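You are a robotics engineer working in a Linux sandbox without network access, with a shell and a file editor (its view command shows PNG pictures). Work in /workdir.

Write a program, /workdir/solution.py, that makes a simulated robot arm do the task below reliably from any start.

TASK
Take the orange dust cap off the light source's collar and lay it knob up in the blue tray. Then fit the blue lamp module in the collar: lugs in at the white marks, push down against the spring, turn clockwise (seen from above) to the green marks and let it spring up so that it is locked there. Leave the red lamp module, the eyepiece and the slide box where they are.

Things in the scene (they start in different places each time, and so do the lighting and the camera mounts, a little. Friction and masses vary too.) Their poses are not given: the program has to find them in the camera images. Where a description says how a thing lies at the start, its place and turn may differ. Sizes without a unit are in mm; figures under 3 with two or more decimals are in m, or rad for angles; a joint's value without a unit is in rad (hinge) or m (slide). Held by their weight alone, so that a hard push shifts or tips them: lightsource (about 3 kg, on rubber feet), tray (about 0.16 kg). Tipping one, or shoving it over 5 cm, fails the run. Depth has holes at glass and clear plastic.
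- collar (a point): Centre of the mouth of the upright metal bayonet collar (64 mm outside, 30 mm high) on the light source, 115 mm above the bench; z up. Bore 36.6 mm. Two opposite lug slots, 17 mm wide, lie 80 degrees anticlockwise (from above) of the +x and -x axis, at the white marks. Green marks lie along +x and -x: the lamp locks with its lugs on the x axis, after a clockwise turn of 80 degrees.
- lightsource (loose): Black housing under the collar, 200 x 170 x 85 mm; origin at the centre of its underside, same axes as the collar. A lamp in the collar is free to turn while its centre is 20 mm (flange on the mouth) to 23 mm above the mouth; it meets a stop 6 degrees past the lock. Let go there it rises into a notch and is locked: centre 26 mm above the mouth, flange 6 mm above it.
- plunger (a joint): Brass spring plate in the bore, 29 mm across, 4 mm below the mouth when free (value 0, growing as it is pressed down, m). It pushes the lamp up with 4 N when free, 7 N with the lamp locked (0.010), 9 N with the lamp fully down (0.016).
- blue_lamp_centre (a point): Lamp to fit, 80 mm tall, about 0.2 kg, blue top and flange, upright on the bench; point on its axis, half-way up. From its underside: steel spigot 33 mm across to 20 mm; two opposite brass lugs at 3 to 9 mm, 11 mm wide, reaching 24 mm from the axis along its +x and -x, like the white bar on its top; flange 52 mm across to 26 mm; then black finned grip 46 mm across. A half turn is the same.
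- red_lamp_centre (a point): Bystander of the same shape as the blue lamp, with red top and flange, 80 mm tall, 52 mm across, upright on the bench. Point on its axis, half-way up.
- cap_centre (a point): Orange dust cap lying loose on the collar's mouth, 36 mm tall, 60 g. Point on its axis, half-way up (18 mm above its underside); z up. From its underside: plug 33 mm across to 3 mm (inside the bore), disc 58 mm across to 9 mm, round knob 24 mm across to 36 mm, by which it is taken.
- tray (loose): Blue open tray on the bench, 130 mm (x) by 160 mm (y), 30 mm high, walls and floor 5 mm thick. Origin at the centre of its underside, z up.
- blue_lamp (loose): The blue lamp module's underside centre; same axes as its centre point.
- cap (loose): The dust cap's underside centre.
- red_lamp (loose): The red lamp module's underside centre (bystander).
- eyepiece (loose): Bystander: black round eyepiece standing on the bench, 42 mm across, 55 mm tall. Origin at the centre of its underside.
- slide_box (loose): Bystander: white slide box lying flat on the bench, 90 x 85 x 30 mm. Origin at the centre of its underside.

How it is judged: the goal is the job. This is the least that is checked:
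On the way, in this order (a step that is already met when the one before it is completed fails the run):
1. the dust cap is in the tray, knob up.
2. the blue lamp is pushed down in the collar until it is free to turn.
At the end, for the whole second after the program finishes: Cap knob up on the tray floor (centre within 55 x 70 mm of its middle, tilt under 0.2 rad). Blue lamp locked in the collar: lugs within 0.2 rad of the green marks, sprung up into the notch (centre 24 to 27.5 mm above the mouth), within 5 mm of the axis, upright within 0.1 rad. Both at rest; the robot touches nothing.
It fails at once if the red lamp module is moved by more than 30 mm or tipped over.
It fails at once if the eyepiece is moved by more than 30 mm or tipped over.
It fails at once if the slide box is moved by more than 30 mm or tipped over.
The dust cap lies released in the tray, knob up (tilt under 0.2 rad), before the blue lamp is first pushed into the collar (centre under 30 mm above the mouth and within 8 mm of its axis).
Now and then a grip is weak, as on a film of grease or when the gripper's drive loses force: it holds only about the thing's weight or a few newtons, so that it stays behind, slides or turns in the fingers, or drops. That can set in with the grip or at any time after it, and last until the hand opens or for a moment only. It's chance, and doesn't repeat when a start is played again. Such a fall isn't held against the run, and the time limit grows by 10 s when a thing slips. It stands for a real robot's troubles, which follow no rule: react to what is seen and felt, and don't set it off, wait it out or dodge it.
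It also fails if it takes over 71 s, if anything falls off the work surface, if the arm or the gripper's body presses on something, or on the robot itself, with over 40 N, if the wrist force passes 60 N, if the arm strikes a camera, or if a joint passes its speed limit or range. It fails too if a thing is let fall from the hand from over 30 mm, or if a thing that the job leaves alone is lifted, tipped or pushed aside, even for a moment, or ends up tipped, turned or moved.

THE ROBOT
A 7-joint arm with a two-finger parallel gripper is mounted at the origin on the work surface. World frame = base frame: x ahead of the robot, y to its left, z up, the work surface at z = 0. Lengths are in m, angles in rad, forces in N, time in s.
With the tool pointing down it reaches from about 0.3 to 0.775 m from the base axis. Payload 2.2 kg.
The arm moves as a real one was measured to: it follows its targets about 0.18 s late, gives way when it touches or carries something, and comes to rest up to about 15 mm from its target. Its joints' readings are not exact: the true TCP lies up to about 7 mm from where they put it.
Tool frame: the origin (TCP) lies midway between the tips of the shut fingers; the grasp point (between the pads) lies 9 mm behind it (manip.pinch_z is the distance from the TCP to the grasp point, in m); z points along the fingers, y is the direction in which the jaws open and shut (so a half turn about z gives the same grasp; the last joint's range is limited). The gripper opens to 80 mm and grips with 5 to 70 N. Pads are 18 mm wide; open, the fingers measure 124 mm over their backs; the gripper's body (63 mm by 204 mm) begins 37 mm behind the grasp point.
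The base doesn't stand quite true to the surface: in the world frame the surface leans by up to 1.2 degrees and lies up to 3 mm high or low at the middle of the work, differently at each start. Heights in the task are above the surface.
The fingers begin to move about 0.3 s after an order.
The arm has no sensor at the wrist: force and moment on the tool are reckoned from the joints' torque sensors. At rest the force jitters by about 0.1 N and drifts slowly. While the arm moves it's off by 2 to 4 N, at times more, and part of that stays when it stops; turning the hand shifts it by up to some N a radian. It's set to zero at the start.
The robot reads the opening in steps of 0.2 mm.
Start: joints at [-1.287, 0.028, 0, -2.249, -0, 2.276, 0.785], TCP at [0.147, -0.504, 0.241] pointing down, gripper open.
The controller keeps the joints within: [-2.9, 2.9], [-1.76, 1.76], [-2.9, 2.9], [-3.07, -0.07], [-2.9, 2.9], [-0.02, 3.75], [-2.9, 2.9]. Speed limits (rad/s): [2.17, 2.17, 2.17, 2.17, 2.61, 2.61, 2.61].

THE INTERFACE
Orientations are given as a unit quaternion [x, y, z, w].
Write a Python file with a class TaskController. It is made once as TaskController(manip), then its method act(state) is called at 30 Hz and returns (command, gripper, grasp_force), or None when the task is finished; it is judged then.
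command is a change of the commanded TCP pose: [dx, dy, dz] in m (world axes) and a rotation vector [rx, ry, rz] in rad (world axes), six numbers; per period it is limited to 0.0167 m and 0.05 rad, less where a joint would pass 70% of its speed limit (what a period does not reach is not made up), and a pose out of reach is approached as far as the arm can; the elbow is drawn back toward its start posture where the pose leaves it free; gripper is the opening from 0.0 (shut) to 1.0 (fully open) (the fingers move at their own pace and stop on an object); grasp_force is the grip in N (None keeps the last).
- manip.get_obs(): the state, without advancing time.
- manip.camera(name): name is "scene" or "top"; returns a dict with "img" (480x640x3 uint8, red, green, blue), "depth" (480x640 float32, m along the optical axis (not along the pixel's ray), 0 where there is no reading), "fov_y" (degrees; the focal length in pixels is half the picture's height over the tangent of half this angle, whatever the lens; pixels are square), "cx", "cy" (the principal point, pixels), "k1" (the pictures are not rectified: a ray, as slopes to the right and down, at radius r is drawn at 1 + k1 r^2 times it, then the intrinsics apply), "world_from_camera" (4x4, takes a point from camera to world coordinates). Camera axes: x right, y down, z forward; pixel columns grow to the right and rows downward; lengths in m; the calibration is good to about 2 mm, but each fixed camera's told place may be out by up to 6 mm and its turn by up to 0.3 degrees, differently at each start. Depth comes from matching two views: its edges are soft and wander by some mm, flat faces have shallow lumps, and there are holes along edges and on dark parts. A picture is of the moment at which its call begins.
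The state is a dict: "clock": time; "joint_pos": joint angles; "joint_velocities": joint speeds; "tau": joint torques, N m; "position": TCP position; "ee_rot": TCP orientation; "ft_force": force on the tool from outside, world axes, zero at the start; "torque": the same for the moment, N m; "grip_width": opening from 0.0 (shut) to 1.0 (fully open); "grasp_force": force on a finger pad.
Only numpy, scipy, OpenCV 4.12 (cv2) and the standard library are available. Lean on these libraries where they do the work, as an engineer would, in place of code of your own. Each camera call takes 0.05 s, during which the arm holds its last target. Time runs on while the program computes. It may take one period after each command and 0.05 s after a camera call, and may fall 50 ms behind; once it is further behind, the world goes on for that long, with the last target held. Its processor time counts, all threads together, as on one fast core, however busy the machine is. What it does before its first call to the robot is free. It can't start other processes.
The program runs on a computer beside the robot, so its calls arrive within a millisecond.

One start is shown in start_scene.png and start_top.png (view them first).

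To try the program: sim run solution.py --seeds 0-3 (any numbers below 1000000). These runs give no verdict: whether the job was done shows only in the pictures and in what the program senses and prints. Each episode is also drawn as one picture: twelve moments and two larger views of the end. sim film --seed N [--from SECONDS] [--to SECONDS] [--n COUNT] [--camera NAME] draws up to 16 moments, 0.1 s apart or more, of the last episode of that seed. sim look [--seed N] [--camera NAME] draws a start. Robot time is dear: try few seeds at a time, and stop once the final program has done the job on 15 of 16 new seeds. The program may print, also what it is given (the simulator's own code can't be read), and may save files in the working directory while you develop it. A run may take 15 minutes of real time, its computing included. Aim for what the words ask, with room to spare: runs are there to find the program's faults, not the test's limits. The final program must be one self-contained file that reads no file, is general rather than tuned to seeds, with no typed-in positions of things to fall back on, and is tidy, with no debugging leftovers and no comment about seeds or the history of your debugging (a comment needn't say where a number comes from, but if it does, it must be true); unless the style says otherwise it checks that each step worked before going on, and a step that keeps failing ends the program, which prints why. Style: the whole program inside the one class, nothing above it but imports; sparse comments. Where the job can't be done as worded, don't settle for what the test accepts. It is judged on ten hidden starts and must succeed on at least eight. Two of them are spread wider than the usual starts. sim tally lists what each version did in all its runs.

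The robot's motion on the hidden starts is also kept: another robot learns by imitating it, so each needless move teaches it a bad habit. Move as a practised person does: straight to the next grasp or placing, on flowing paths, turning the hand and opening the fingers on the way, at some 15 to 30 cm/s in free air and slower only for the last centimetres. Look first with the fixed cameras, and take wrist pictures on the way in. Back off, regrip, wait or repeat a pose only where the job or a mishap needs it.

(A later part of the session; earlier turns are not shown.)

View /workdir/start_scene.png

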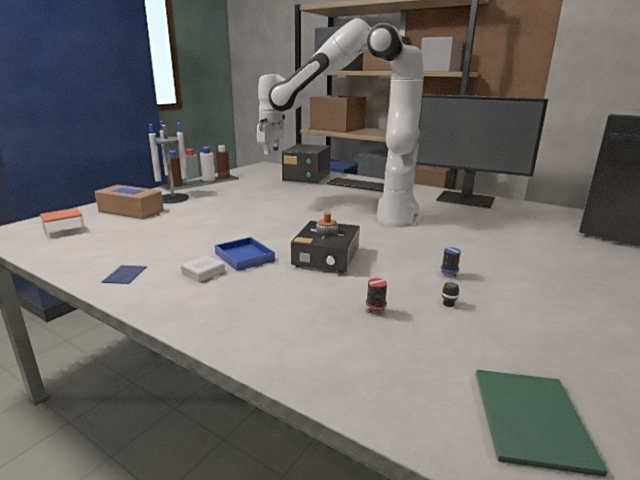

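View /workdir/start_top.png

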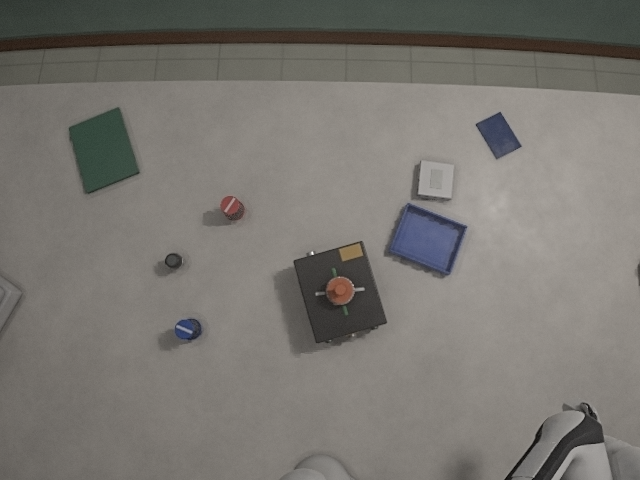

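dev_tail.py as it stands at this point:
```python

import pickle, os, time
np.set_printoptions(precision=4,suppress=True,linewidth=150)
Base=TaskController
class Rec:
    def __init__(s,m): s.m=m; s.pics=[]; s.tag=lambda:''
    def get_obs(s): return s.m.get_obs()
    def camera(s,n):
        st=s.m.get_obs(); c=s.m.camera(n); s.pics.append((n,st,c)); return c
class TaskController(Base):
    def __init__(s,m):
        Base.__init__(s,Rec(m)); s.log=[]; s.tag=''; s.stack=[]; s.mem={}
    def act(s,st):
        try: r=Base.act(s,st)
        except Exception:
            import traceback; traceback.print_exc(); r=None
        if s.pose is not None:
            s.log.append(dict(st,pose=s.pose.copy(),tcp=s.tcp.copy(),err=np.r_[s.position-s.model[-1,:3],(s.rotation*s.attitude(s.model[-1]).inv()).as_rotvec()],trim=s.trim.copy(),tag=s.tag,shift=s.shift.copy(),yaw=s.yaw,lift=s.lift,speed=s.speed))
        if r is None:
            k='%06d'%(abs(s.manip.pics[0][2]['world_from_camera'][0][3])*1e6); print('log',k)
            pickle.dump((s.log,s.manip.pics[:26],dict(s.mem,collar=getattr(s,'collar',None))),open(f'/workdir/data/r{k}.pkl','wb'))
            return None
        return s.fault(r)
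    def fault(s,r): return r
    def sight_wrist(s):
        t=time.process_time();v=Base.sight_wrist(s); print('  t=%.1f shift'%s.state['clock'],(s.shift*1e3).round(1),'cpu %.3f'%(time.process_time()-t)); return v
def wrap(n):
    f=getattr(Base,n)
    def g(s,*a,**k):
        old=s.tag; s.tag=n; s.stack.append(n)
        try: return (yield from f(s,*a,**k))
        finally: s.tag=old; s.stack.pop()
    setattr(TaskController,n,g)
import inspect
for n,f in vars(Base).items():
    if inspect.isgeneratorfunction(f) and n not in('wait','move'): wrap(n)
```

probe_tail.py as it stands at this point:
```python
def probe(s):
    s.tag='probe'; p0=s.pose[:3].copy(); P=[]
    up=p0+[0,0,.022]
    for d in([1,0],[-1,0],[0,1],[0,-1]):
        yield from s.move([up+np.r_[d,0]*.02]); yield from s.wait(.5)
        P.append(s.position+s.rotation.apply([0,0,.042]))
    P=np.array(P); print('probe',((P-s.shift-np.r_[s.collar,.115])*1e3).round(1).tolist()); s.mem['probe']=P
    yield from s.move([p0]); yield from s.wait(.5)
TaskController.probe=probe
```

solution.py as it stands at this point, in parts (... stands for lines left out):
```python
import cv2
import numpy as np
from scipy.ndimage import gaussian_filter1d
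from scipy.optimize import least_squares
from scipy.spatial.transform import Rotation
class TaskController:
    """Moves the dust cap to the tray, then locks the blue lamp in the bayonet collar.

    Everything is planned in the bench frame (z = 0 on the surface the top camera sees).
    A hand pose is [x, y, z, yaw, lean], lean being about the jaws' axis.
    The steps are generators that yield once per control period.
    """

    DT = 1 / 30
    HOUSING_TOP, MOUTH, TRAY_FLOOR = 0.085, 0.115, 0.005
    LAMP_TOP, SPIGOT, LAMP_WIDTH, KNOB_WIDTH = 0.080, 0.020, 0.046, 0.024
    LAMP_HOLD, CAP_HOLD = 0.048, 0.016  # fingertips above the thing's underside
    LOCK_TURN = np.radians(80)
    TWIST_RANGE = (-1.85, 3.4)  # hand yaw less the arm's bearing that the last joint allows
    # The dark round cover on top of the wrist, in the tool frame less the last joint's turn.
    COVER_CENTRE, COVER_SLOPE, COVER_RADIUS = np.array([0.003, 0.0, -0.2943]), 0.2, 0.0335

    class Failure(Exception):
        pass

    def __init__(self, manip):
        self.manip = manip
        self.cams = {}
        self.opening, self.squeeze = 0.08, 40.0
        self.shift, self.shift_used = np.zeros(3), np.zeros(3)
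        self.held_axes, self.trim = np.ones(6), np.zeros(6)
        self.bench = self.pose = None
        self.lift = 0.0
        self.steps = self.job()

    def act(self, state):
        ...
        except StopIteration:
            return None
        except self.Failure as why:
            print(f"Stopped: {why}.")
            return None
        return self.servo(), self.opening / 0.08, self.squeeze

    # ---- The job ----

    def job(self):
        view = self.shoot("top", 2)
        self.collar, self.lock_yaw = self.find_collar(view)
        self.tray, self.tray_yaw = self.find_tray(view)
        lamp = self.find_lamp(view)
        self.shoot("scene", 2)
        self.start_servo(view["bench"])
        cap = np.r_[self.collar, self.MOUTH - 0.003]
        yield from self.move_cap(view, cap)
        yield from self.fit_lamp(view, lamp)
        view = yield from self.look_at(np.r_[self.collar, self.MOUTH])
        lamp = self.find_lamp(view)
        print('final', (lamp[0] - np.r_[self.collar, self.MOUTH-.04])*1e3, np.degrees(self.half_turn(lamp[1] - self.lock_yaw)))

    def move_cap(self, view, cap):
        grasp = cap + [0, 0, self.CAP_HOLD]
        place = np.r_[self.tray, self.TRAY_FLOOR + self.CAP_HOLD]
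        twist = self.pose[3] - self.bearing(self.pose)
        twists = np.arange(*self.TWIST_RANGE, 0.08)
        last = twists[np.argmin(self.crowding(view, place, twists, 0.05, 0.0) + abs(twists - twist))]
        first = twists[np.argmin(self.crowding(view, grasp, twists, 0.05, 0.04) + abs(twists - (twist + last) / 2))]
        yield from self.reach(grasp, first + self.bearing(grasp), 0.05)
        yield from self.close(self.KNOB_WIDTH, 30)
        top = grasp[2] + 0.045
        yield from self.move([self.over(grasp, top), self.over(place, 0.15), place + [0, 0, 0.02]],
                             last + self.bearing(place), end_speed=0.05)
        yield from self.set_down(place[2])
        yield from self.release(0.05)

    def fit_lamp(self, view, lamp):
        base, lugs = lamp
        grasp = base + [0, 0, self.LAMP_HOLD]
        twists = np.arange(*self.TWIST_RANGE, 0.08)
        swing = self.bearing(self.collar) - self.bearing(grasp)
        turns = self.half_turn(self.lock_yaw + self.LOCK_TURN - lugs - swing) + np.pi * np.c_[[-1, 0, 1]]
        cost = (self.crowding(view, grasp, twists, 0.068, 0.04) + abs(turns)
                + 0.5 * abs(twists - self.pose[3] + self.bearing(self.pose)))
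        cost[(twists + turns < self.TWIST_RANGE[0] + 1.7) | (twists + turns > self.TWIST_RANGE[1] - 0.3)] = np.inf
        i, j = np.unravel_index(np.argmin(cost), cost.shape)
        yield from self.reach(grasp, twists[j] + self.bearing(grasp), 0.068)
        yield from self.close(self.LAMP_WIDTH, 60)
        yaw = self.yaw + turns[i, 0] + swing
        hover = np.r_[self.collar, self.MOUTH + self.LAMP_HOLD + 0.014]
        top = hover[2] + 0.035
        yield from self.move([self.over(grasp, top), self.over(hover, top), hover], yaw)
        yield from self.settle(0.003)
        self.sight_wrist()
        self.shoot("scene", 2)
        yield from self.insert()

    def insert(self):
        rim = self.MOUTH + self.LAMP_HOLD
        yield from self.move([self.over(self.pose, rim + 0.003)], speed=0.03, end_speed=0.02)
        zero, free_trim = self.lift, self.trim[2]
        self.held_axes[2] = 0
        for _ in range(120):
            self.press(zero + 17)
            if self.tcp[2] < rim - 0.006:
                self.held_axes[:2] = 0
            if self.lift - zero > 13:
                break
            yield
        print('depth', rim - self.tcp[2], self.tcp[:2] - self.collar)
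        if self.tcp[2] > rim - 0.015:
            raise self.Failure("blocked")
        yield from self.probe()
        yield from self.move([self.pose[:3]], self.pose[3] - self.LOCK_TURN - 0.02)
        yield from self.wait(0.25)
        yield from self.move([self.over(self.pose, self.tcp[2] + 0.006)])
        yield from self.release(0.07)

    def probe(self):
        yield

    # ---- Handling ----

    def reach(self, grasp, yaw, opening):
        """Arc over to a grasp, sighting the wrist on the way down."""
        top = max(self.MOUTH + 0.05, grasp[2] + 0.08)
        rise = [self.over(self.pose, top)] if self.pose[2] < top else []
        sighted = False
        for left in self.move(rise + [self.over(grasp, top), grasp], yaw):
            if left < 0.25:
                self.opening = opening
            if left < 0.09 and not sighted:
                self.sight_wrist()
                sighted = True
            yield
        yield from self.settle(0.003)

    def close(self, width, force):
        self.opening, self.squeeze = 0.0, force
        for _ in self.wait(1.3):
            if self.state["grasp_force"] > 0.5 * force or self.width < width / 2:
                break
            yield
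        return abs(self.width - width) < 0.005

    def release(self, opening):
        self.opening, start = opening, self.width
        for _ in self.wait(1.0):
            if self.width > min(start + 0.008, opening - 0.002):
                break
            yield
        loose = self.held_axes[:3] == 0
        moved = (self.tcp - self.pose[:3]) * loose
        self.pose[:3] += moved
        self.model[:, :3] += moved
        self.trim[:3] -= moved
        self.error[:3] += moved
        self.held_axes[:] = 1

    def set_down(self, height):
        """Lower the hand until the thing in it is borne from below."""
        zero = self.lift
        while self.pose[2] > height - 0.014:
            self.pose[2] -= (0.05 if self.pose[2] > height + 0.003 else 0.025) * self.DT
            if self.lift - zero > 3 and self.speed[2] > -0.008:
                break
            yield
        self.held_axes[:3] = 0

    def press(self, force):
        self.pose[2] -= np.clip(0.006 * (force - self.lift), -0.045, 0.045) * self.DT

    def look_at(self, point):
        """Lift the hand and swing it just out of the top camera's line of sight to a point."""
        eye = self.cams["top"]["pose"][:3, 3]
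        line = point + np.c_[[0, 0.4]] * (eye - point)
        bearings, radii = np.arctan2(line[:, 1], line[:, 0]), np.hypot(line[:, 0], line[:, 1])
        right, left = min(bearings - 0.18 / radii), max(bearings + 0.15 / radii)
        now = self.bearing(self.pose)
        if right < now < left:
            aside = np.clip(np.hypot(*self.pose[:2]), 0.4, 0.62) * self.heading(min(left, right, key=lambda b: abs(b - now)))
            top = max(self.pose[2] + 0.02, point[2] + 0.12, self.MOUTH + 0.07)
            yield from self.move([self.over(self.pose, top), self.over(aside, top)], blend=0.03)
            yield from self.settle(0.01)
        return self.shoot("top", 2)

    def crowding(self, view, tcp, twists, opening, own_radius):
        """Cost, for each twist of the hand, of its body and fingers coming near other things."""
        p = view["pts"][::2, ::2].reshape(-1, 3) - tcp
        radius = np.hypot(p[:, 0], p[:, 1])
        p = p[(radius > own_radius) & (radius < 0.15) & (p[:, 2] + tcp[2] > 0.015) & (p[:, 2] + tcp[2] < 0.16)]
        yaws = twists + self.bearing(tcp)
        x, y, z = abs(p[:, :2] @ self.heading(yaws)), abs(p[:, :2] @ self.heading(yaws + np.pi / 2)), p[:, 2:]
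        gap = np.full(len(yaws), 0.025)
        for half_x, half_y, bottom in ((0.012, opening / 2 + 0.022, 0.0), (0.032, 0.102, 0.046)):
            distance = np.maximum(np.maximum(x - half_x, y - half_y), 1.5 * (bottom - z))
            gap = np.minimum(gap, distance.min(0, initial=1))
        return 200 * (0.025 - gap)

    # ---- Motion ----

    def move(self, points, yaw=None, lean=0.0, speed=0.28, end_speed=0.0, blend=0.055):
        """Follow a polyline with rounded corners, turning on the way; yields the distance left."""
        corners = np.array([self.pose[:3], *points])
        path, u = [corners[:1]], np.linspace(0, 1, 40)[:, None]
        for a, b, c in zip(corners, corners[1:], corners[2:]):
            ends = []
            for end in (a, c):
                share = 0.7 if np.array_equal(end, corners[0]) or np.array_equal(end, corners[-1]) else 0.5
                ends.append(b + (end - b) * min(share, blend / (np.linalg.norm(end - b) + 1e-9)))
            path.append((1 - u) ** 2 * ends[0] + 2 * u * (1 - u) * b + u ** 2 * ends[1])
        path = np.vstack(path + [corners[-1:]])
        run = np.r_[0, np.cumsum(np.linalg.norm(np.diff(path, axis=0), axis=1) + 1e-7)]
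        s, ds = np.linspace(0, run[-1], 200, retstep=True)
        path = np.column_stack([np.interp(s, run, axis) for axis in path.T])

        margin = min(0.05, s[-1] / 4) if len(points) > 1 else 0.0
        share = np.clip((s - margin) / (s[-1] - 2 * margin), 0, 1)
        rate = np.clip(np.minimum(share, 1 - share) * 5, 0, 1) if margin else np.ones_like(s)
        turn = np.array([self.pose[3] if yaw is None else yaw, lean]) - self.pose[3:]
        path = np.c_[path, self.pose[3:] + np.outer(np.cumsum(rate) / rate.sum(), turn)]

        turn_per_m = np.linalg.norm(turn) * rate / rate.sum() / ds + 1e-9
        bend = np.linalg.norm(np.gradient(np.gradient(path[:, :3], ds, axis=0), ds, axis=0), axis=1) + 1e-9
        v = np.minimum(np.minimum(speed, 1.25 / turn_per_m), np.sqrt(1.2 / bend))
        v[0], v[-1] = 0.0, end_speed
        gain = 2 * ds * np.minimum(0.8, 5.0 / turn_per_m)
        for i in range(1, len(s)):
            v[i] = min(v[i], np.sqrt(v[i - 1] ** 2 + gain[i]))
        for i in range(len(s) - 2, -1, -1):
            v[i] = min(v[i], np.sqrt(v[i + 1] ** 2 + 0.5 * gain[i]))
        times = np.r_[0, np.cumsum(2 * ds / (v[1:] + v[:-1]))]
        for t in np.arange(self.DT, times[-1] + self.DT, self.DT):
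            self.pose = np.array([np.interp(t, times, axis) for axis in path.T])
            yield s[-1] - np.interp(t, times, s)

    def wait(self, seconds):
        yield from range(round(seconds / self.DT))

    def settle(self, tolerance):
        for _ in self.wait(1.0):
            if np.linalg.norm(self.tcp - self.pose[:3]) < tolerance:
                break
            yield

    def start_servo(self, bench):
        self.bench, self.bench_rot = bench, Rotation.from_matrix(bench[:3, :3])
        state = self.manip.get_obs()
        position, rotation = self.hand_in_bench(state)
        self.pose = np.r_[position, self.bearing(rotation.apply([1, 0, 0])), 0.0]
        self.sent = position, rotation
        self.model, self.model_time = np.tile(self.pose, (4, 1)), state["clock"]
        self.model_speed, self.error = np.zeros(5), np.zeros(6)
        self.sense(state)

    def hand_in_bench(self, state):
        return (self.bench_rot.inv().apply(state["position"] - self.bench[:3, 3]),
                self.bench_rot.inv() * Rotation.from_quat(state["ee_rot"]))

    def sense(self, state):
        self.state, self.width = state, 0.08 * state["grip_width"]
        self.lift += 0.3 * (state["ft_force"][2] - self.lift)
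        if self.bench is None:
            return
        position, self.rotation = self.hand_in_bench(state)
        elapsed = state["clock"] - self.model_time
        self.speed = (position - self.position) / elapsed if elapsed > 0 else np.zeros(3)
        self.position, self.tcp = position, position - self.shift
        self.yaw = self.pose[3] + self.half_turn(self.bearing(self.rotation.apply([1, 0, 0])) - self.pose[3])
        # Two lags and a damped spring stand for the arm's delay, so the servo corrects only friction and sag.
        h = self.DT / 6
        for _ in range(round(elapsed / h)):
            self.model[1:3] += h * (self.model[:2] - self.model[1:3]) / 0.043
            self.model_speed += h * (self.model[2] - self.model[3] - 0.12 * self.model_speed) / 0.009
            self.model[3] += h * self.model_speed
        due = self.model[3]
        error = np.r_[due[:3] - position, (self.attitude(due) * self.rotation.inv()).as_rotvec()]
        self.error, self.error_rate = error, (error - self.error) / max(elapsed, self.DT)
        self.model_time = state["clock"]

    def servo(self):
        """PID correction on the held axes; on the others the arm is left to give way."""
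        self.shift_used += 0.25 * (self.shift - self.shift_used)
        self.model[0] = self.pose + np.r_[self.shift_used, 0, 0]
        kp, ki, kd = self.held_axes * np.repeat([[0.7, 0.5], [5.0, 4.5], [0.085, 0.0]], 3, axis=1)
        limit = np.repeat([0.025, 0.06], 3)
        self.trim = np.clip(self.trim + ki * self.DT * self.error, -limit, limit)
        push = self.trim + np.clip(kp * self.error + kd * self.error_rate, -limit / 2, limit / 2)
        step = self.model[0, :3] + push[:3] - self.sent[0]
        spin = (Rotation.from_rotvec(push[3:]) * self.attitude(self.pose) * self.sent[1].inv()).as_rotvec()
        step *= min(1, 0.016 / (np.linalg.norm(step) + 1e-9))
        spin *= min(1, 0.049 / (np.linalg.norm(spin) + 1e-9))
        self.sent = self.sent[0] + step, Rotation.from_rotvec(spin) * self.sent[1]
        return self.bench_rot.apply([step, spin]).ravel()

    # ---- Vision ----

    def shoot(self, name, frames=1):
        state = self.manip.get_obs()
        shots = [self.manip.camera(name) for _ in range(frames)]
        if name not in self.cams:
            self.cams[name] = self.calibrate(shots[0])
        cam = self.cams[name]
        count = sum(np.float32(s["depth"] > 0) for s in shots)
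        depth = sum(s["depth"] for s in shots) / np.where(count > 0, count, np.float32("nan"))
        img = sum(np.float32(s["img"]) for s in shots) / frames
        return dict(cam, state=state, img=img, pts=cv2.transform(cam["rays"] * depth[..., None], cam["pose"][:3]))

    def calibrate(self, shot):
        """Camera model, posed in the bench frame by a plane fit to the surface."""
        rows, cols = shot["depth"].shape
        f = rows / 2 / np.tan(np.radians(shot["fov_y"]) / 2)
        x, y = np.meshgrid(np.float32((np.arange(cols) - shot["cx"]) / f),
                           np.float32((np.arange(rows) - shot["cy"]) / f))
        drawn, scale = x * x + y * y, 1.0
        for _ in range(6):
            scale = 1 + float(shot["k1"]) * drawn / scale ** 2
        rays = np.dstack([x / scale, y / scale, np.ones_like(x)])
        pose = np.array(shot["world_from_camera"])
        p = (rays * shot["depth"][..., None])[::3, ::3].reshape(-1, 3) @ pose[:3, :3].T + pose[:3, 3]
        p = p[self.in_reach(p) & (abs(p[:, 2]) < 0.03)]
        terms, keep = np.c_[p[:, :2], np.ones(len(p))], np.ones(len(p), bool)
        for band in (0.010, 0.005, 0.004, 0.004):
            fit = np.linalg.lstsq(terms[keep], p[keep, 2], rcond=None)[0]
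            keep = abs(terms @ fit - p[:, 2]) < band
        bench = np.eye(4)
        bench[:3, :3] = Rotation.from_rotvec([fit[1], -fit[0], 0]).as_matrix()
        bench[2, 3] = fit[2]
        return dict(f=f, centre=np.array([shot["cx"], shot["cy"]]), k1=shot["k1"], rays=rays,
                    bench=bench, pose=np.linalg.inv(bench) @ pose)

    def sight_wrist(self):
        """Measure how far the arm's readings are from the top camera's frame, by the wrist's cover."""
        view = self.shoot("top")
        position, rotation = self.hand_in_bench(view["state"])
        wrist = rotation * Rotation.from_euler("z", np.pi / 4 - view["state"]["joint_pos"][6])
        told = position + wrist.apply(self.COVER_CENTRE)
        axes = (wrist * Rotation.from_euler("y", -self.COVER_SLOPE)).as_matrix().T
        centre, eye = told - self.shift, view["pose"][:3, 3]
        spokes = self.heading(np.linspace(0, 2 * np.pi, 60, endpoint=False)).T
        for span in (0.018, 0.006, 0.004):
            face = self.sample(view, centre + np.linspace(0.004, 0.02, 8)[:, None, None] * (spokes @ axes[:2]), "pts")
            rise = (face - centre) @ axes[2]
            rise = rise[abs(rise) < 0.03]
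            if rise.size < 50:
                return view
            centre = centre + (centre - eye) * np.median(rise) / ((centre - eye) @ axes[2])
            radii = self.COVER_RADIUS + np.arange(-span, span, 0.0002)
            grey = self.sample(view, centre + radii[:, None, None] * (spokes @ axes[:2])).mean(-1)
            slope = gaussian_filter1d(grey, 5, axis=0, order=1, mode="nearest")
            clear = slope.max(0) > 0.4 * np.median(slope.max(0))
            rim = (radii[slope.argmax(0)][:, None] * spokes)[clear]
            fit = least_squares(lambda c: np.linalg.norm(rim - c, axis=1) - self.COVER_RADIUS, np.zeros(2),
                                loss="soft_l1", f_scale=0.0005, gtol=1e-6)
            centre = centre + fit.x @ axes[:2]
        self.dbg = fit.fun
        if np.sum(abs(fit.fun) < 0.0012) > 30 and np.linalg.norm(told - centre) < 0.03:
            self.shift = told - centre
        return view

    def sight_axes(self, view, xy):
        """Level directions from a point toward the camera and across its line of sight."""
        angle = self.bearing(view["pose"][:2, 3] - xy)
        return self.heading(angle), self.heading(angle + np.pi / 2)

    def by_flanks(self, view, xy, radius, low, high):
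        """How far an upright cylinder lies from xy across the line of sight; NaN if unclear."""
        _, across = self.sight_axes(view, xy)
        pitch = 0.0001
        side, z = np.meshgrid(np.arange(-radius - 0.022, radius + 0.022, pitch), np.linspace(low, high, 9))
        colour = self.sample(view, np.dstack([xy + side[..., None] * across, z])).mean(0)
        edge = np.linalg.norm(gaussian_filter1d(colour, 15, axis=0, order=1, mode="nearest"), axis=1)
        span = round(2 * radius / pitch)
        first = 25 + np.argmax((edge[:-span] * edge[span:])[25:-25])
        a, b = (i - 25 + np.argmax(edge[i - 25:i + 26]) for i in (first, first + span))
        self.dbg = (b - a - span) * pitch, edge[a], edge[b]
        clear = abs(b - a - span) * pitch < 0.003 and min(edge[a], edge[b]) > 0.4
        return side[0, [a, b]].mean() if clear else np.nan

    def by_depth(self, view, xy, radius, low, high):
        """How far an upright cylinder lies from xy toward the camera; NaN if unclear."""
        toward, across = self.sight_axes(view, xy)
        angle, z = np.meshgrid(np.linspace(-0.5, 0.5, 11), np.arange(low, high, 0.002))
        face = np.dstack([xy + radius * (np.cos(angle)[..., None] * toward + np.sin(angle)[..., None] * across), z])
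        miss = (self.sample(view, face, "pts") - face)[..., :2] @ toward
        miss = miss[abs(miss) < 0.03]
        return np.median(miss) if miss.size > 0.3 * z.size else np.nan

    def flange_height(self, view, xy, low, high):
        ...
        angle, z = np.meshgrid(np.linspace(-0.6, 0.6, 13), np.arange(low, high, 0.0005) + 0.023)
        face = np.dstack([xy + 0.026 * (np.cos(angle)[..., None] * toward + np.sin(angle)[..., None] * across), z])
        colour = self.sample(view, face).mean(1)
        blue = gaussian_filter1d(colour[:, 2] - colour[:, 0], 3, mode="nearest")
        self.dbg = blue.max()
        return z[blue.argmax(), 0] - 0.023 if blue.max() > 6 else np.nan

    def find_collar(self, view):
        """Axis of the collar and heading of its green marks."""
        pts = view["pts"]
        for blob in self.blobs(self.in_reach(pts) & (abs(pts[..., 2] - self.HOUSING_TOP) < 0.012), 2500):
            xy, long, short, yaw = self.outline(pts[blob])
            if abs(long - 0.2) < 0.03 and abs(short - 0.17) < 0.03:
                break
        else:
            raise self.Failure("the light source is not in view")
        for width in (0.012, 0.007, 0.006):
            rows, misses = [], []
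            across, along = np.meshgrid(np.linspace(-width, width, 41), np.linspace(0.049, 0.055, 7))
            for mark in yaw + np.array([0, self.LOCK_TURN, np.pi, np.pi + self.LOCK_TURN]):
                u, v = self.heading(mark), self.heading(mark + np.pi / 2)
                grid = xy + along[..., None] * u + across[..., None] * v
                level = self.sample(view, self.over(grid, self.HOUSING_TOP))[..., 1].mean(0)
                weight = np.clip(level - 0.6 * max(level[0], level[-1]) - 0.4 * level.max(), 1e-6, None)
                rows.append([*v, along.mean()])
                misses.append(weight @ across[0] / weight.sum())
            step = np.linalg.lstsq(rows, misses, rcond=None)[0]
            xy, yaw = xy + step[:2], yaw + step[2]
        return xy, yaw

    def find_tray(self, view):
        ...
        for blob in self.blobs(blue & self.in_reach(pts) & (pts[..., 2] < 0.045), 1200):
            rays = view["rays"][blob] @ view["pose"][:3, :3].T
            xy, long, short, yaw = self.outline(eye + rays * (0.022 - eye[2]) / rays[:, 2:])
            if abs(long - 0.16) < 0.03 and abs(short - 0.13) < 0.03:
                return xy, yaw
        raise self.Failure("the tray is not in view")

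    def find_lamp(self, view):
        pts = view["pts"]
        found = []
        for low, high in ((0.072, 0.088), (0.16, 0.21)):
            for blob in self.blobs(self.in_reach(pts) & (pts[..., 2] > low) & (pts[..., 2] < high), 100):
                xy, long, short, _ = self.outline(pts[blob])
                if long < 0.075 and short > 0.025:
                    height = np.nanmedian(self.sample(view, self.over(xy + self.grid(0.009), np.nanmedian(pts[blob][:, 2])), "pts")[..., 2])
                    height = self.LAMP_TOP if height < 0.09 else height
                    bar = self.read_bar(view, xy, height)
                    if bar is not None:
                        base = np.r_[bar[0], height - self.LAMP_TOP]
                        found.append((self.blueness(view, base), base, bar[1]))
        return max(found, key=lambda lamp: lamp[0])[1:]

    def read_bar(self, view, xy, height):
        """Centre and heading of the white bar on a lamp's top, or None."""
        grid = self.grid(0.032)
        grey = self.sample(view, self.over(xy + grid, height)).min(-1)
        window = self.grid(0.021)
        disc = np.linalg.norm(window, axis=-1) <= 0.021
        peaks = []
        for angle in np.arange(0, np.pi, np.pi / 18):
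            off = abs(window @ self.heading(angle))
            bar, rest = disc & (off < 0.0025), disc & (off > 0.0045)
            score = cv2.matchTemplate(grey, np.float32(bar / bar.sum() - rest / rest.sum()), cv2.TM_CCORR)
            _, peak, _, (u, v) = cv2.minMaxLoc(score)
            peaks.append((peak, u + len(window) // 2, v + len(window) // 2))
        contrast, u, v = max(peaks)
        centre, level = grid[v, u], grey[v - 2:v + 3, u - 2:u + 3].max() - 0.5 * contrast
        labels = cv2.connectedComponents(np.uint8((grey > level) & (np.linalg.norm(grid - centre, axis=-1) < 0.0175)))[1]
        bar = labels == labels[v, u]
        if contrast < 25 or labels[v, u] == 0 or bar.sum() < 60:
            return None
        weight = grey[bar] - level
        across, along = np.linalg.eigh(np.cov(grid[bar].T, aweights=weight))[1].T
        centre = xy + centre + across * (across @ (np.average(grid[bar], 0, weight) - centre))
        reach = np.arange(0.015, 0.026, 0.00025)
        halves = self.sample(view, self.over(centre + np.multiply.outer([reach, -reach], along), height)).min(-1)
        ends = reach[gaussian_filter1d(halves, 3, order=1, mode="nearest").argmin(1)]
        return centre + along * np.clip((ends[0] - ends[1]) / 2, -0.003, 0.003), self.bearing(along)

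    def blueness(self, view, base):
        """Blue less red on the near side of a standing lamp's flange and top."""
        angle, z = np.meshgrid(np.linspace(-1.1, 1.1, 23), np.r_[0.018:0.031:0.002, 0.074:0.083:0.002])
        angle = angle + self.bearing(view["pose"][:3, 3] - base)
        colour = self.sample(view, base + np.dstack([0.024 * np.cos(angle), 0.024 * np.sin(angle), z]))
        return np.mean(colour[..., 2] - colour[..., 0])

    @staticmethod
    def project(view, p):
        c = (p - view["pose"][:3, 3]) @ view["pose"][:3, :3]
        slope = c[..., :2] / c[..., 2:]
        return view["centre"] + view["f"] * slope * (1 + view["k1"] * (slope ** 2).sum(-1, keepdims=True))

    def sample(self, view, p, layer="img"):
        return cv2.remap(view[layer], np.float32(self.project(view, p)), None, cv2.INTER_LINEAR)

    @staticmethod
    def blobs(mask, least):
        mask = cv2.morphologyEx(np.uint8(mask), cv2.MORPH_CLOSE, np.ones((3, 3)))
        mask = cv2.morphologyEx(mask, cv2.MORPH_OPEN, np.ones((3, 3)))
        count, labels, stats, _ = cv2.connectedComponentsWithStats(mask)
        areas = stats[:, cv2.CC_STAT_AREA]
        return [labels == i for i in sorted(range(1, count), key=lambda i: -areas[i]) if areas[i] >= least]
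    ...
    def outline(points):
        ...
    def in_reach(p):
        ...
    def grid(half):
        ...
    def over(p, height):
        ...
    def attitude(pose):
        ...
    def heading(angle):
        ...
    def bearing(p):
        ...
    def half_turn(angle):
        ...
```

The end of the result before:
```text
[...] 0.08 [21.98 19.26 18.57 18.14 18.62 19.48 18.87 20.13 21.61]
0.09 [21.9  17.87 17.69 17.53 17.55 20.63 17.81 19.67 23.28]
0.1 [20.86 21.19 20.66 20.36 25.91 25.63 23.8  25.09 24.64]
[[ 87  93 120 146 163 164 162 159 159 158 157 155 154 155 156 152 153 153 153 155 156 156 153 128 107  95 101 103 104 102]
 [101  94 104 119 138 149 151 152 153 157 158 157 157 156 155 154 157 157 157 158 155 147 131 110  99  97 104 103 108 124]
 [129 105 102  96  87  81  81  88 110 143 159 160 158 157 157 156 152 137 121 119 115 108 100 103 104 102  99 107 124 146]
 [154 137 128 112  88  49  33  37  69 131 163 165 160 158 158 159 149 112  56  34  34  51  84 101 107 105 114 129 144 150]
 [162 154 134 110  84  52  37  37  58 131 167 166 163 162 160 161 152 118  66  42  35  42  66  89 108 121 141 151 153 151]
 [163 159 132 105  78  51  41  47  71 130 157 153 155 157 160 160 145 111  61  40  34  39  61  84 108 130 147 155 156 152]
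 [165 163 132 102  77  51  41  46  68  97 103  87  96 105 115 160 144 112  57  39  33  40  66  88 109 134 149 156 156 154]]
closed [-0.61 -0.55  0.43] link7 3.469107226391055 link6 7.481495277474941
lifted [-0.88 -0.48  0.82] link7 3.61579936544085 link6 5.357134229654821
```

```bash
cd /workdir; python3 - <<'E'
s=open('solution.py').read()
a=s.index('    # ---- The job ----'); b=s.index('    def look_at(self')
s=s[:a]+'''    # ---- The job ----

    def job(self):
        view = self.first_view = self.shoot("top", 2)
        self.collar, self.lock_yaw = self.find_collar(view)
        self.tray, self.tray_yaw = self.find_tray(view)
        lamp = self.find_lamp(view)
        if lamp is None:
            raise self.Failure("the blue lamp is not in view")
        self.lamp_home = lamp["base"]
        self.register_scene_camera()
        self.start_servo(view["bench"])
        cap = dict(base=self.over(self.collar, self.MOUTH - 0.003), axis=self.UP)
        for _ in range(self.TRIES):
            if (yield from self.move_cap(view, cap)):
                plan = self.plan_lamp_grasp(view, lamp)
                view = yield from self.reach(*plan[:2], self.LAMP_OPENING)
                if self.in_tray(self.find_cap(view)):
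                    break
                self.last_held = self.over(self.tray, 0.0)
            view, cap = yield from self.look_for(self.find_cap, "dust cap")
            if self.in_tray(cap):
                plan = None
                break
        else:
            raise self.Failure("the dust cap could not be laid in the tray")
        for _ in range(self.TRIES):
            if lamp["lugs"] is None:
                yield from self.stand_lamp(view, lamp)
            else:
                if plan is None:
                    plan = self.plan_lamp_grasp(view, lamp)
                    yield from self.reach(*plan[:2], self.LAMP_OPENING)
                yield from self.fit_lamp(lamp, plan[2])
            plan = None
            view, lamp = yield from self.look_for(self.find_lamp, "blue lamp")
            if self.locked(lamp):
                print("Done: the cap is in the tray and the lamp is locked.")
                return
        raise self.Failure("the lamp could not be locked in the collar")

    def in_tray(self, cap):
        if cap is None:
            return False
        x, y = abs(Rotation.from_euler("z", -self.tray_yaw).apply(cap["base"] - self.over(self.tray, 0.0))[:2])
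        return x < 0.06 and y < 0.045 and cap["base"][2] < 0.012 and cap["axis"][2] > np.cos(0.2)

    def engaged(self, lamp):
        return np.linalg.norm(lamp["base"] - self.over(self.collar, self.MOUTH - 0.016)) < 0.007

    def locked(self, lamp):
        if lamp["lugs"] is None or not self.engaged(lamp):
            return False
        risen = lamp["base"][2] > self.MOUTH - 0.0152
        return abs(self.half_turn(lamp["lugs"] - self.lock_yaw)) < (0.12 if risen else 0.08)

    def move_cap(self, view, cap):
        """Take the cap to the tray; False if it got away."""
        grasp = cap["base"] + self.CAP_HOLD * cap["axis"]
        place = self.over(self.tray, self.TRAY_FLOOR + self.CAP_HOLD)
        twist = self.pose[3] - self.bearing(self.pose)
        # Broadside to the scene camera, which can then see both pads.
        broadside = self.bearing(self.cams["scene"]["pose"][:3, 3] - grasp) - self.bearing(grasp)
        first = self.best_twist(view, grasp, twist + self.half_turn(broadside - twist), 0.04)
        last = self.best_twist(view, place, first, 0.0)
        yield from self.reach(grasp, first + self.bearing(grasp), self.CAP_OPENING)
        if not (yield from self.close(self.KNOB_WIDTH, 30)):
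            return False
        return (yield from self.put(place, last + self.bearing(place), self.CAP_OPENING))

    def plan_lamp_grasp(self, view, lamp):
        """Grasp point, hand yaw, and the turn of the hand that brings the lugs to the slots."""
        grasp = lamp["base"] + self.LAMP_HOLD * self.UP
        swing = self.bearing(self.collar) - self.bearing(grasp)
        turn = self.lock_yaw + self.LOCK_TURN - lamp["lugs"] - swing
        if self.engaged(lamp):
            turns = np.c_[[self.half_turn(turn - self.LOCK_TURN / 2) + self.LOCK_TURN / 2]]
        else:
            turns = self.half_turn(turn) + np.pi * np.c_[[-1, 0, 1]]
        cost = (self.crowding(view, grasp, self.LAMP_OPENING, 0.04) + abs(turns)
                + 0.7 * abs(self.TWISTS - self.pose[3] + self.bearing(self.pose)))
        entry = self.TWISTS + turns
        cost[(entry < self.TWISTS[0] + self.LOCK_TURN + 0.3) | (entry > self.TWISTS[-1] - 0.3)] = np.inf
        i, j = np.unravel_index(np.argmin(cost), cost.shape)
        return grasp, self.TWISTS[j] + self.bearing(grasp), turns[i, 0] + swing

    def fit_lamp(self, lamp, turn):
        """From open fingers about the lamp to open fingers again, however far it got."""
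        if not (yield from self.close(self.LAMP_WIDTH, 60)):
            return
        entry, hold = self.yaw + turn, self.tcp[2] - lamp["base"][2]
        if not self.engaged(lamp):
            off_centre = (lamp["base"] - self.tcp)[:2] @ self.heading(self.yaw)
            mouth = self.collar - off_centre * self.heading(entry)
            hold = yield from self.carry_to_collar(mouth, entry, hold)
            if hold is None:
                return
        outcome = yield from self.insert(hold)
        if outcome == "blocked":
            print("The lamp does not enter; putting it down to take it afresh.")
            self.hold_position()
            place = self.lamp_home + hold * self.UP
            twist = self.best_twist(self.first_view, place, self.pose[3] - self.bearing(self.pose), 0.04)
            yield from self.put(place, twist + self.bearing(place), self.LAMP_OPENING)
            return
        if outcome == "seated":
            # Lugs that had to be swept in have entered at the edge of their slots.
            swept = self.pose[3] - entry
            yield from self.lock(self.pose[3] + np.clip(swept, -0.06, 0.06) - self.LOCK_TURN
                                 if not self.engaged(lamp) else entry - self.LOCK_TURN)
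        yield from self.release(self.LAMP_OPENING)

    def carry_to_collar(self, mouth, yaw, hold):
        """Bring the spigot just over the bore; returns the fingertips' height on the lamp, None if it got away."""
        hover = self.over(mouth, self.MOUTH + hold + 0.016)
        seen, sighted = [], False
        for left in self.move(self.route(hover, hover[2] + 0.035), yaw):
            if not self.holding():
                return None
            if left < 0.11 and not sighted:
                sighted = self.sight_wrist() is not None
            elif left < 0.03 and not seen:
                seen.append(self.sight_lamp(hold))
            yield
        yield from self.wait(0.1)
        seen.append(self.sight_lamp(hold))
        axes = np.array(self.sight_axes(self.cams["scene"], self.collar))
        seen = np.array([[*axes @ (self.collar - mouth), 0.0], *seen])
        weights = np.array([[0.6, 0.1, 0.01], [1, 1, 1], [1, 1, 1]]) * np.isfinite(seen)
        offset = np.average(np.nan_to_num(seen), 0, weights)
        if abs(offset[2]) > 0.005:
            hold -= offset[2]
        mouth = self.collar - offset[:2] @ axes
        rim = self.MOUTH + hold
        yield from self.move([self.over(mouth, rim + 0.012), self.over(mouth, rim)], speed=0.03, end_speed=0.025, blend=0.003)
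        return hold if self.holding() else None

    def insert(self, hold):
        """Push the lamp down until its flange is on the mouth: "seated", "blocked" or "lost"."""
        zero = self.lift
        for _ in range(self.TRIES):
            rim = self.MOUTH + hold
            self.held_axes[2] = 0
            yield from self.push(zero + 9, rim - 0.008)
            if self.tcp[2] > rim - 0.007 and not (yield from self.feel_for_way_in(zero + 8, rim)):
                return "blocked" if self.holding() else "lost"
            self.held_axes[:2] = 0
            yield from self.push(zero + 14, rim - 0.045)
            if not self.holding():
                return "lost"
            seat = self.MOUTH - self.SPIGOT
            seen = self.flange_height(self.shoot("scene"), self.collar, seat - 0.008, self.MOUTH + 0.008)
            if seen > seat + 0.009:
                hold = self.tcp[2] - seen
                self.hold_position(2)
            elif self.tcp[2] - hold > seat - 0.007:
                return "seated"
            else:
                print("The lamp slid in the fingers; taking a new grip.")
                rest = self.MOUTH - 0.004
                yield from self.ease_up(self.tcp[2] + rest - seat)
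                yield from self.release(self.LAMP_OPENING)
                yield from self.move([self.over(self.pose, rest + self.LAMP_HOLD)])
                if not (yield from self.close(self.LAMP_WIDTH, 60)):
                    return "lost"
                hold = self.tcp[2] - rest
        return "blocked"

    def feel_for_way_in(self, force, rim):
        """Pressing lightly, spiral until the spigot drops into the bore, then sweep the lugs to their slots."""
        start, level = self.pose.copy(), self.tcp[2]
        for tick in self.wait(4.0):
            if self.tcp[2] < level - 0.0018 or not self.holding():
                break
            radius = 0.007 * np.sqrt(tick * self.DT / 4.0)
            self.pose[:2] = start[:2] + radius * self.heading(2 * np.pi * radius / 0.0025)
            self.press(force)
            yield
        self.pose[:2] = self.tcp[:2] if self.tcp[2] < level - 0.0018 else start[:2]
        for tick in self.wait(4.5):
            if self.tcp[2] < rim - 0.007 or not self.holding():
                self.pose[3] = self.yaw
                return self.holding()
            self.pose[3] = start[3] + np.interp(tick * self.DT, [0.6, 1.8, 4.2], [0, -0.4, 0.4])
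            self.press(force + 1)
            yield
        return False

    def lock(self, yaw):
        torque, seat = self.state["torque"][2], self.tcp[2]
        for _ in self.move([self.pose[:3]], yaw):
            if abs(self.state["torque"][2] - torque) > 1.6:
                self.pose[3] = self.yaw
                break
            yield
        for _ in self.wait(0.5):
            if abs(self.yaw - self.pose[3]) < 0.03:
                break
            yield
        yield from self.ease_up(seat + 0.006)

    def stand_lamp(self, view, lamp):
        raise self.Failure("lamp is lying")
        yield

    # ---- Handling ----

    def reach(self, grasp, yaw, opening):
        """Arc over to a grasp, sighting the hand on the way in; returns the top view taken."""
        top = max(self.MOUTH + 0.05, grasp[2] + 0.08)
        view = None
        for left in self.move(self.route(grasp, top), yaw):
            if left < 0.25:
                self.opening = opening
            if left < 0.12 and view is None:
                view = self.sight_wrist()
            elif left < 0.035 and self.tilt is None:
                self.sight_fingers()
            yield
        yield from self.settle(0.004)
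        return view

    def close(self, width, force):
        self.opening, self.squeeze, self.held_width = 0.0, force, width
        still = 0
        for tick in self.wait(1.5):
            before = self.width
            yield
            still = still + 1 if tick * self.DT > 0.45 and before - self.width < 0.0003 else 0
            if self.state["grasp_force"] > 0.5 * force or still > 3:
                break
        return self.holding()

    def holding(self):
        self.last_held = self.over(self.tcp, 0.05)
        return abs(self.width - self.held_width) < 0.008

    def put(self, place, yaw, opening):
        """Carry the thing in hand to a place, lower it until it is borne and let go; False if it got away."""
        top = self.MOUTH + place[2] + 0.025
        for _ in self.move(self.route(place + 0.02 * self.UP, top), yaw, end_speed=0.05):
            if not self.holding():
                return False
            yield
        yield from self.set_down(place[2])
        held = self.holding()
        yield from self.release(opening)
        return held

    def set_down(self, height):
        zero = self.lift
        while self.pose[2] > height - 0.02:
            self.pose[2] -= (0.05 if self.pose[2] > height + 0.003 else 0.025) * self.DT
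            if self.speed[2] > -0.008 and (self.lift - zero > 3 and self.error[2] < -0.001 or self.error[2] < -0.006):
                break
            yield
        self.held_axes[:3] = 0

    def release(self, opening):
        self.opening, start = opening, self.width
        for _ in self.wait(1.0):
            if self.width > min(start + 0.006, opening - 0.002):
                break
            yield
        self.hold_position()

    def press(self, force):
        self.pose[2] -= np.clip(0.007 * (force - self.lift), -0.04, 0.04) * self.DT

    def push(self, force, floor):
        """Go down to a height, or until stopped by a force."""
        stalled = 0
        for _ in self.wait(3.0):
            stalled = stalled + 1 if self.lift > force and self.speed[2] > -0.004 else 0
            if stalled > 2 or self.tcp[2] < floor or not self.holding():
                break
            self.press(force + 3)
            yield

    def ease_up(self, height):
        """Stop pressing, so that the spring carries the lamp and the hand up to a height."""
        yield from self.move([self.over(self.pose, height)], speed=0.08)

    def look_for(self, find, name):
        """Find a thing near where it left the hand, or failing that, with the arm out of the way."""
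        view = yield from self.look_at(self.last_held)
        thing = find(view)
        if thing is None:
            yield from self.move(self.route(self.start_pose[:3], self.start_pose[2]), self.start_pose[3])
            view = self.shoot("top", 2)
            thing = find(view)
        if thing is None:
            raise self.Failure(f"the {name} is lost from view")
        return view, thing

'''+s[b:]
s=s.replace('''    def crowding(self, view, tcp, twists, opening, own_radius):''','''    def best_twist(self, view, tcp, liked, own_radius):
        return self.TWISTS[np.argmin(self.crowding(view, tcp, 0.06, own_radius) + abs(self.TWISTS - liked))]

    def crowding(self, view, tcp, opening, own_radius):''').replace('yaws = twists +','yaws = self.TWISTS +')
s=s.replace('''    TWIST_RANGE = (-1.85, 3.4)  # hand yaw less the arm's bearing that the last joint allows
''','''    LAMP_OPENING, CAP_OPENING = 0.070, 0.055
    # Solids as stacks of cylinders: radius, bottom, top.
    CAP_SHAPE = np.array([[16.5, 0, 3], [29, 3, 9], [12, 9, 36]]) / 1000
    LAMP_SHAPE = np.array([[16.5, 0, 20], [26, 20, 26], [23, 26, 80]]) / 1000
    TWISTS = np.arange(-1.85, 3.4, 0.05)  # hand yaws, less the arm's bearing, that the last joint allows
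''').replace('''    DT = 1 / 30
''','''    DT, TRIES, UP = 1 / 30, 4, np.array([0.0, 0.0, 1.0])
''').replace("self.bench = self.pose = None","self.bench = self.pose = self.tilt = None")
s=s.replace('''    def move(self, points''','''    def route(self, goal, top):
        """Up to a travel height, across (keeping off the base) and down."""
        start = self.pose[:3]
        if np.linalg.norm((goal - start)[:2]) < 0.01:
            return [goal]
        points = [self.over(start, max(top, start[2] + 0.04))] if start[2] < top - 0.005 else []
        middle = (start + goal)[:2] / 2
        if np.linalg.norm(middle) < min(0.36, np.hypot(*start[:2]), np.hypot(*goal[:2])):
            points.append(self.over(0.38 * self.heading(self.bearing(middle)), top))
        return points + ([self.over(goal, top)] if goal[2] < top - 0.005 else []) + [goal]

    def move(self, points''')
s=s.replace('''    def start_servo(self''','''    def hold_position(self, count=3):
        """Hold the first position axes again, from where they are and without a jump in the command."""
        moved = (self.tcp - self.pose[:3])[:count] * (self.held_axes[:count] == 0)
        self.pose[:count] += moved
        self.model[:, :count] += moved
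        self.error[:count] += moved
        self.trim[:count] -= moved
        self.held_axes[:count] = 1

    def start_servo(self''')
s=s.replace('''        self.sent = position, rotation
''','''        self.start_pose, self.sent = self.pose.copy(), (position, rotation)
''')
s=s.replace('''        return (self.bench_rot.inv().apply(state["position"] - self.bench[:3, 3]),
                self.bench_rot.inv() * Rotation.from_quat(state["ee_rot"]))
''','''        position = self.bench_rot.inv().apply(state["position"] - self.bench[:3, 3])
        rotation = self.bench_rot.inv() * Rotation.from_quat(state["ee_rot"])
        if self.tilt is not None:
            rotation = Rotation.from_rotvec(Rotation.from_euler("z", self.bearing(position)).apply(self.tilt)) * rotation
        return position, rotation
''')
s=s.replace('''        for t in np.arange(self.DT, times[-1] + self.DT, self.DT):
''','''        t, clock = 0.0, self.state["clock"]
        while t < times[-1]:
            t += np.clip(self.state["clock"] - clock, self.DT, 1.6 * self.DT)
            clock = self.state["clock"]
''')
s=s.replace('''    def sight_axes(self''','''    def register_scene_camera(self):
        """Slide the scene camera until it agrees with the top camera on the housing and the cap's knob."""
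        view, xy = self.shoot("scene", 2), self.collar
        toward, across = self.sight_axes(view, xy)
        for _ in range(3):
            xy = xy + across * np.nan_to_num(self.by_flanks(view, xy, 0.011, self.MOUTH + 0.02, self.MOUTH + 0.03))
            misses, weights = [], []
            for side, (out, half) in enumerate([(0.1, 0.065), (0.085, 0.08)] * 2):
                normal, along = (self.heading(self.lock_yaw + k * np.pi / 2) for k in (side, side + 1))
                if normal @ toward > 0.4:
                    u, z = np.meshgrid(np.arange(-half, half, 0.003), np.arange(0.025, 0.07, 0.003))
                    misses.append(self.by_depth(view, np.dstack([xy + out * normal + u[..., None] * along, z])))
                    weights.append((normal @ toward) ** 3)
            xy = xy + toward * np.average(np.nan_to_num(misses), weights=weights)
        view["pose"][:2, 3] += self.collar - xy

    def sight_fingers(self):
        """Measure the hand's tilt from its readings: the scene camera sees its pads and broad face."""
        view = self.shoot("scene")
        position, rotation = self.hand_in_bench(view["state"])
        tcp, axes = position - self.shift, rotation.as_matrix().T
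        toward, across = self.sight_axes(view, tcp[:2])
        self.tilt = np.zeros(3)
        facing = axes[0, :2] @ toward
        y, z = np.meshgrid(np.arange(-0.08, 0.08, 0.003), np.arange(-0.09, -0.06, 0.003))
        out = self.by_depth(view, tcp + np.dstack([np.full_like(y, np.sign(facing) * self.HAND_FACE), y, z]) @ axes)
        out *= self.COVER_CENTRE[2] / (self.COVER_CENTRE[2] - z.mean())
        if abs(facing) < 0.9 or np.isnan(out):
            return
        y, z = np.meshgrid(np.arange(-0.025, 0.025, 0.0002), np.linspace(-0.010, -0.003, 5))
        pads = []
        for side in (-1, 1):
            grid = tcp + out * np.r_[toward, 0] + np.dstack([0 * y, y + side * (self.width / 2 + 0.004), z]) @ axes
            dip = gaussian_filter1d(self.sample(view, grid).max(-1).mean(0), 18, order=2, mode="nearest")
            pads.append(y[0, 50 + np.argmax(dip[50:-50])])
        miss = out * toward + np.mean(pads) * (axes[1, :2] @ across) * across
        self.dbg = out, pads
        if abs(pads[0] - pads[1]) < 0.005 and np.linalg.norm(miss) < 0.014:
            self.shift = self.shift - np.r_[miss, 0]
            tilt = np.array([-miss[1], miss[0], 0]) / self.COVER_CENTRE[2]
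            self.tilt = Rotation.from_euler("z", -self.bearing(position)).apply(tilt)

    def sight_lamp(self, hold):
        """Offset of the held lamp from where it should hang: toward the scene camera, across, up; NaN if unclear."""
        view = self.shoot("scene")
        position, rotation = self.hand_in_bench(view["state"])
        base = position - self.shift + rotation.apply([0, 0, hold - 0.028]) - 0.028 * self.UP
        axes, offset = np.array(self.sight_axes(view, base[:2])), np.zeros(3)
        for _ in range(2):
            xy = base[:2] + np.nan_to_num(offset[:2]) @ axes
            offset[2] = self.flange_height(view, xy, base[2] - 0.026, base[2] + 0.016) - base[2]
            z = base[2] + np.nan_to_num(offset[2])
            offset[:2] = axes @ (xy - base[:2]) + [
                self.by_depth(view, self.near_side(view, xy, 0.0215, np.arange(0.026, 0.04, 0.002) + z)),
                self.by_flanks(view, xy, 0.025, z + 0.021, z + 0.026)]
        return np.where(abs(offset) < [0.01, 0.01, 0.03], offset, np.nan)

    def sight_axes(self''')
a=s.index('    def by_depth('); b=s.index('    def find_collar(')
s=s[:a]+'''    def by_depth(self, view, face):
        """How much nearer to the camera an upright face is than expected; NaN if unclear."""
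        toward, _ = self.sight_axes(view, face.mean((0, 1))[:2])
        miss = (self.sample(view, face, "pts") - face)[..., :2] @ toward
        near = abs(miss) < 0.03
        return np.median(miss[near]) if near.mean() > 0.3 else np.nan

    def near_side(self, view, xy, radius, heights, spread=0.5):
        """Points on the side of an upright cylinder that faces the camera."""
        angle, z = np.meshgrid(np.linspace(-spread, spread, 15) + self.bearing(view["pose"][:2, 3] - xy), heights)
        return np.dstack([xy[0] + radius * np.cos(angle), xy[1] + radius * np.sin(angle), z])

    def flange_height(self, view, xy, low, high):
        """Height of the blue lamp's underside, between two bounds, told by its flange; NaN if unclear."""
        heights = np.arange(low, high, 0.0005)
        colour = self.sample(view, self.near_side(view, xy, 0.026, heights + 0.024)).mean(1)
        blue = gaussian_filter1d(colour[:, 2] - colour[:, 0], 3, mode="nearest")
        return heights[blue.argmax()] if blue.max() > 6 else np.nan

'''+s[b:]
s=s.replace("        self.dbg = (b - a - span) * pitch, edge[a], edge[b]\n","").replace("        self.dbg = fit.fun\n","")
s=s.replace('''0.2, 0.0335
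''','''0.2, 0.0335
    HAND_FACE = 0.019  # from the tool axis to the broad face of the gripper's body
''')
a=s.index('    def find_lamp('); b=s.index('    def read_bar(')
s=s[:a]+'''    def find_cap(self, view):
        """The cap's underside and axis, however it lies, or None."""
        hue, saturation, value = cv2.split(cv2.cvtColor(view["img"], cv2.COLOR_RGB2HSV))
        orange = (hue > 9) & (hue < 28) & (saturation > 0.35) & (value > 50)
        for blob in self.blobs(orange & self.in_reach(view["pts"]), 170):
            if self.outline(view["pts"][blob])[1] < 0.08:
                return self.fit_solid(view, blob, self.CAP_SHAPE, 2.13)
        return None

    def find_lamp(self, view):
        """The blue lamp's underside, axis and lug heading (None unless it stands upright), or None."""
        pts = view["pts"]
        standing, reachable = [], self.in_reach(pts)
        for low, high in ((0.072, 0.092), (0.157, 0.2)):
            for blob in self.blobs(reachable & (pts[..., 2] > low) & (pts[..., 2] < high), 100):
                xy, long, short, _ = self.outline(pts[blob])
                if long > 0.075 or short < 0.025:
                    continue
                middle = pts[blob][np.linalg.norm(pts[blob][:, :2] - xy, axis=1) < 0.014]
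                height = np.median(middle[:, 2]) if len(middle) else 0.0
                height = self.LAMP_TOP if height < self.LAMP_TOP + 0.004 else height
                bar = self.read_bar(view, xy, height)
                if bar is not None:
                    base = self.over(bar[0], height - self.LAMP_TOP)
                    bands = base[2] + np.r_[0.018:0.031:0.002, 0.074:0.083:0.002]
                    colour = self.sample(view, self.near_side(view, bar[0], 0.024, bands, 1.1)).mean((0, 1))
                    standing.append((colour[2] - colour[0], dict(base=base, axis=self.UP, lugs=bar[1])))
        blueness, lamp = max(standing, key=lambda item: item[0], default=(-np.inf, None))
        if blueness > -2:
            return lamp
        risen = (pts[..., 2] > self.first_view["pts"][..., 2] + 0.02) & (pts[..., 2] < 0.2)
        for blob in self.blobs(reachable & risen, 300):
            _, long, short, _ = self.outline(pts[blob])
            red, _, blue = view["img"][blob].mean(0)
            if long < 0.11 and short > 0.035 and red < blue + 12:
                return dict(self.fit_solid(view, blob, self.LAMP_SHAPE, np.pi / 2), lugs=None)
        return None

    def fit_solid(self, view, blob, shape, lying):
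        """Fit a stack of cylinders to a blob's depth points, starting upright and lying at a given tilt."""
        p = view["pts"][cv2.erode(np.uint8(blob), np.ones((3, 3))) > 0]
        p = np.float64(p[np.isfinite(p[:, 0])])
        radius, bottom, top = shape.T[..., None]

        def misses(x):
            axis = x[3:] / np.linalg.norm(x[3:])
            along = (p - x[:3]) @ axis
            dr = np.linalg.norm(p - x[:3] - np.outer(along, axis), axis=1) - radius
            dz = np.maximum(bottom - along, along - top)
            distance = np.hypot(np.maximum(dr, 0), np.maximum(dz, 0)) + np.minimum(np.maximum(dr, dz), 0)
            return np.r_[1000 * distance.min(0), np.linalg.norm(x[3:]) - 1]

        axes = [self.UP] + [np.r_[np.sin(lying) * self.heading(a), np.cos(lying)] for a in np.arange(6) * np.pi / 3]
        fits = []
        for axis in axes:
            start = p.mean(0) - 0.01 * self.UP - 0.4 * top.max() * (axis - axis[2] * self.UP)
            fits.append(least_squares(misses, np.r_[start, axis], loss="soft_l1", f_scale=2, x_scale=[0.03] * 3 + [1] * 3, max_nfev=15))
            if fits[0].cost < 4 * len(p):
                break
        x = min(fits, key=lambda fit: fit.cost).x
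        self.dbg = [fit.cost / len(p) for fit in fits]
        return dict(base=x[:3], axis=x[3:] / np.linalg.norm(x[3:]))

'''+s[b:]
a=s.index('    def blueness('); b=s.index('    @staticmethod\n    def project')
s=s[:a]+s[b:]
open('solution.py','w').write(s)
d=open('dev_tail.py').read()
a=d.index('    def sight_wrist'); b=d.index('def wrap(n)')
d=d[:a]+'''def spy(n,fmt):
    f=getattr(Base,n)
    def g(s,*a,**k):
        t=time.process_time();r=f(s,*a,**k);print('  t=%.1f'%s.state['clock'],n,fmt(s,r),'cpu %.3f'%(time.process_time()-t));return r
    setattr(TaskController,n,g)
mm=lambda x:(np.array(x)*1e3).round(1)
spy('sight_wrist',lambda s,r:mm(s.shift));spy('sight_fingers',lambda s,r:f"{mm(s.shift)} tilt {mm(s.tilt)}");spy('sight_lamp',lambda s,r:mm(r))
spy('find_cap',lambda s,r:r and f"{mm(r['base'])} {r['axis']} tray {mm(s.tray)}")
spy('find_lamp',lambda s,r:r and f"{mm(r['base']-np.r_[s.collar,.075])} {r['axis']} {r['lugs'] and round(np.degrees(s.half_turn(r['lugs']-s.lock_yaw)),1)}")
'''+d[b:]
d=d.replace("s.stack.append(n)\n","s.stack.append(n)\n        if n in('push','feel_for_way_in','lock','ease_up'): print('  t=%.1f'%s.state['clock'],n,mm(s.tcp-np.r_[s.collar,.163]),'F %.1f'%s.lift)\n")
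open('dev_tail.py','w').write(d)
p=open('probe_tail.py').read().replace('TaskController.probe=probe','''_l=TaskController.lock
def lock(s,y):
    yield from probe(s); yield from _l(s,y)
TaskController.lock=lock''')
open('probe_tail.py','w').write(p)
E
cat solution.py dev_tail.py probe_tail.py > dev.py; sim run dev.py --seeds 1
```

```text
seed 1: ran (30.15 s, 0.08 s of it while the program computed)
  peaks (forces smoothed over 0.04 s; joint_speed as a share of its limit): {'wrist_N': 16.12, 'joint_speed': 0.63}
  printed:
      t=0.0 find_lamp [-96.2 176.7 -75. ] [0. 0. 1.] 32.4 cpu 0.024
      t=3.0 sight_wrist [ 7.5 -5.4  1.4] cpu 0.016
      t=3.4 sight_fingers [  9.6 -10.3   1.4] tilt [17.8  2.8  0. ] cpu 0.025
      t=11.7 sight_wrist [ 9.6 -7.7  0.9] cpu 0.014
      t=12.7 find_cap [ 487.9 -337.6    8.1] [ 0.0153 -0.27    0.9627] tray [ 480.2 -343.9] cpu 0.011
      t=12.7 find_cap [ 486.7 -342.2    9.6] [ 0.0564 -0.0829  0.995 ] tray [ 480.2 -343.9] cpu 0.012
      t=12.7 sight_wrist [10.3 -7.  -0.4] cpu 0.016
      t=17.0 sight_wrist [10.1 -7.   0.6] cpu 0.014
      t=17.4 sight_lamp [ 3.1  1.4 -1. ] cpu 0.016
      t=17.9 sight_lamp [ 3.9  2.3 -1.5] cpu 0.010
      t=18.6 push [ 0.6 -2.2  3.9] F -1.5
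      t=19.2 push [ -1.3  -2.6 -11.3] F 3.8
    probe [[0.3, -3.9, -14.0], [-5.8, -3.4, -10.9], [-2.0, -1.4, -10.7], [-0.9, -5.8, -14.9]]
      t=24.9 lock [ -2.3  -4.5 -23.9] F 12.5
      t=26.5 ease_up [ -1.1  -0.9 -23.7] F 10.7
      t=28.7 find_lamp [ 0.3  1.9 25.9] [0. 0. 1.] -1.5 cpu 0.012
    Done: the cap is in the tray and the lamp is locked.
    log 368243
seed 1 drawn, picture: /workdir/pics/film_12_1.png
1 run
```

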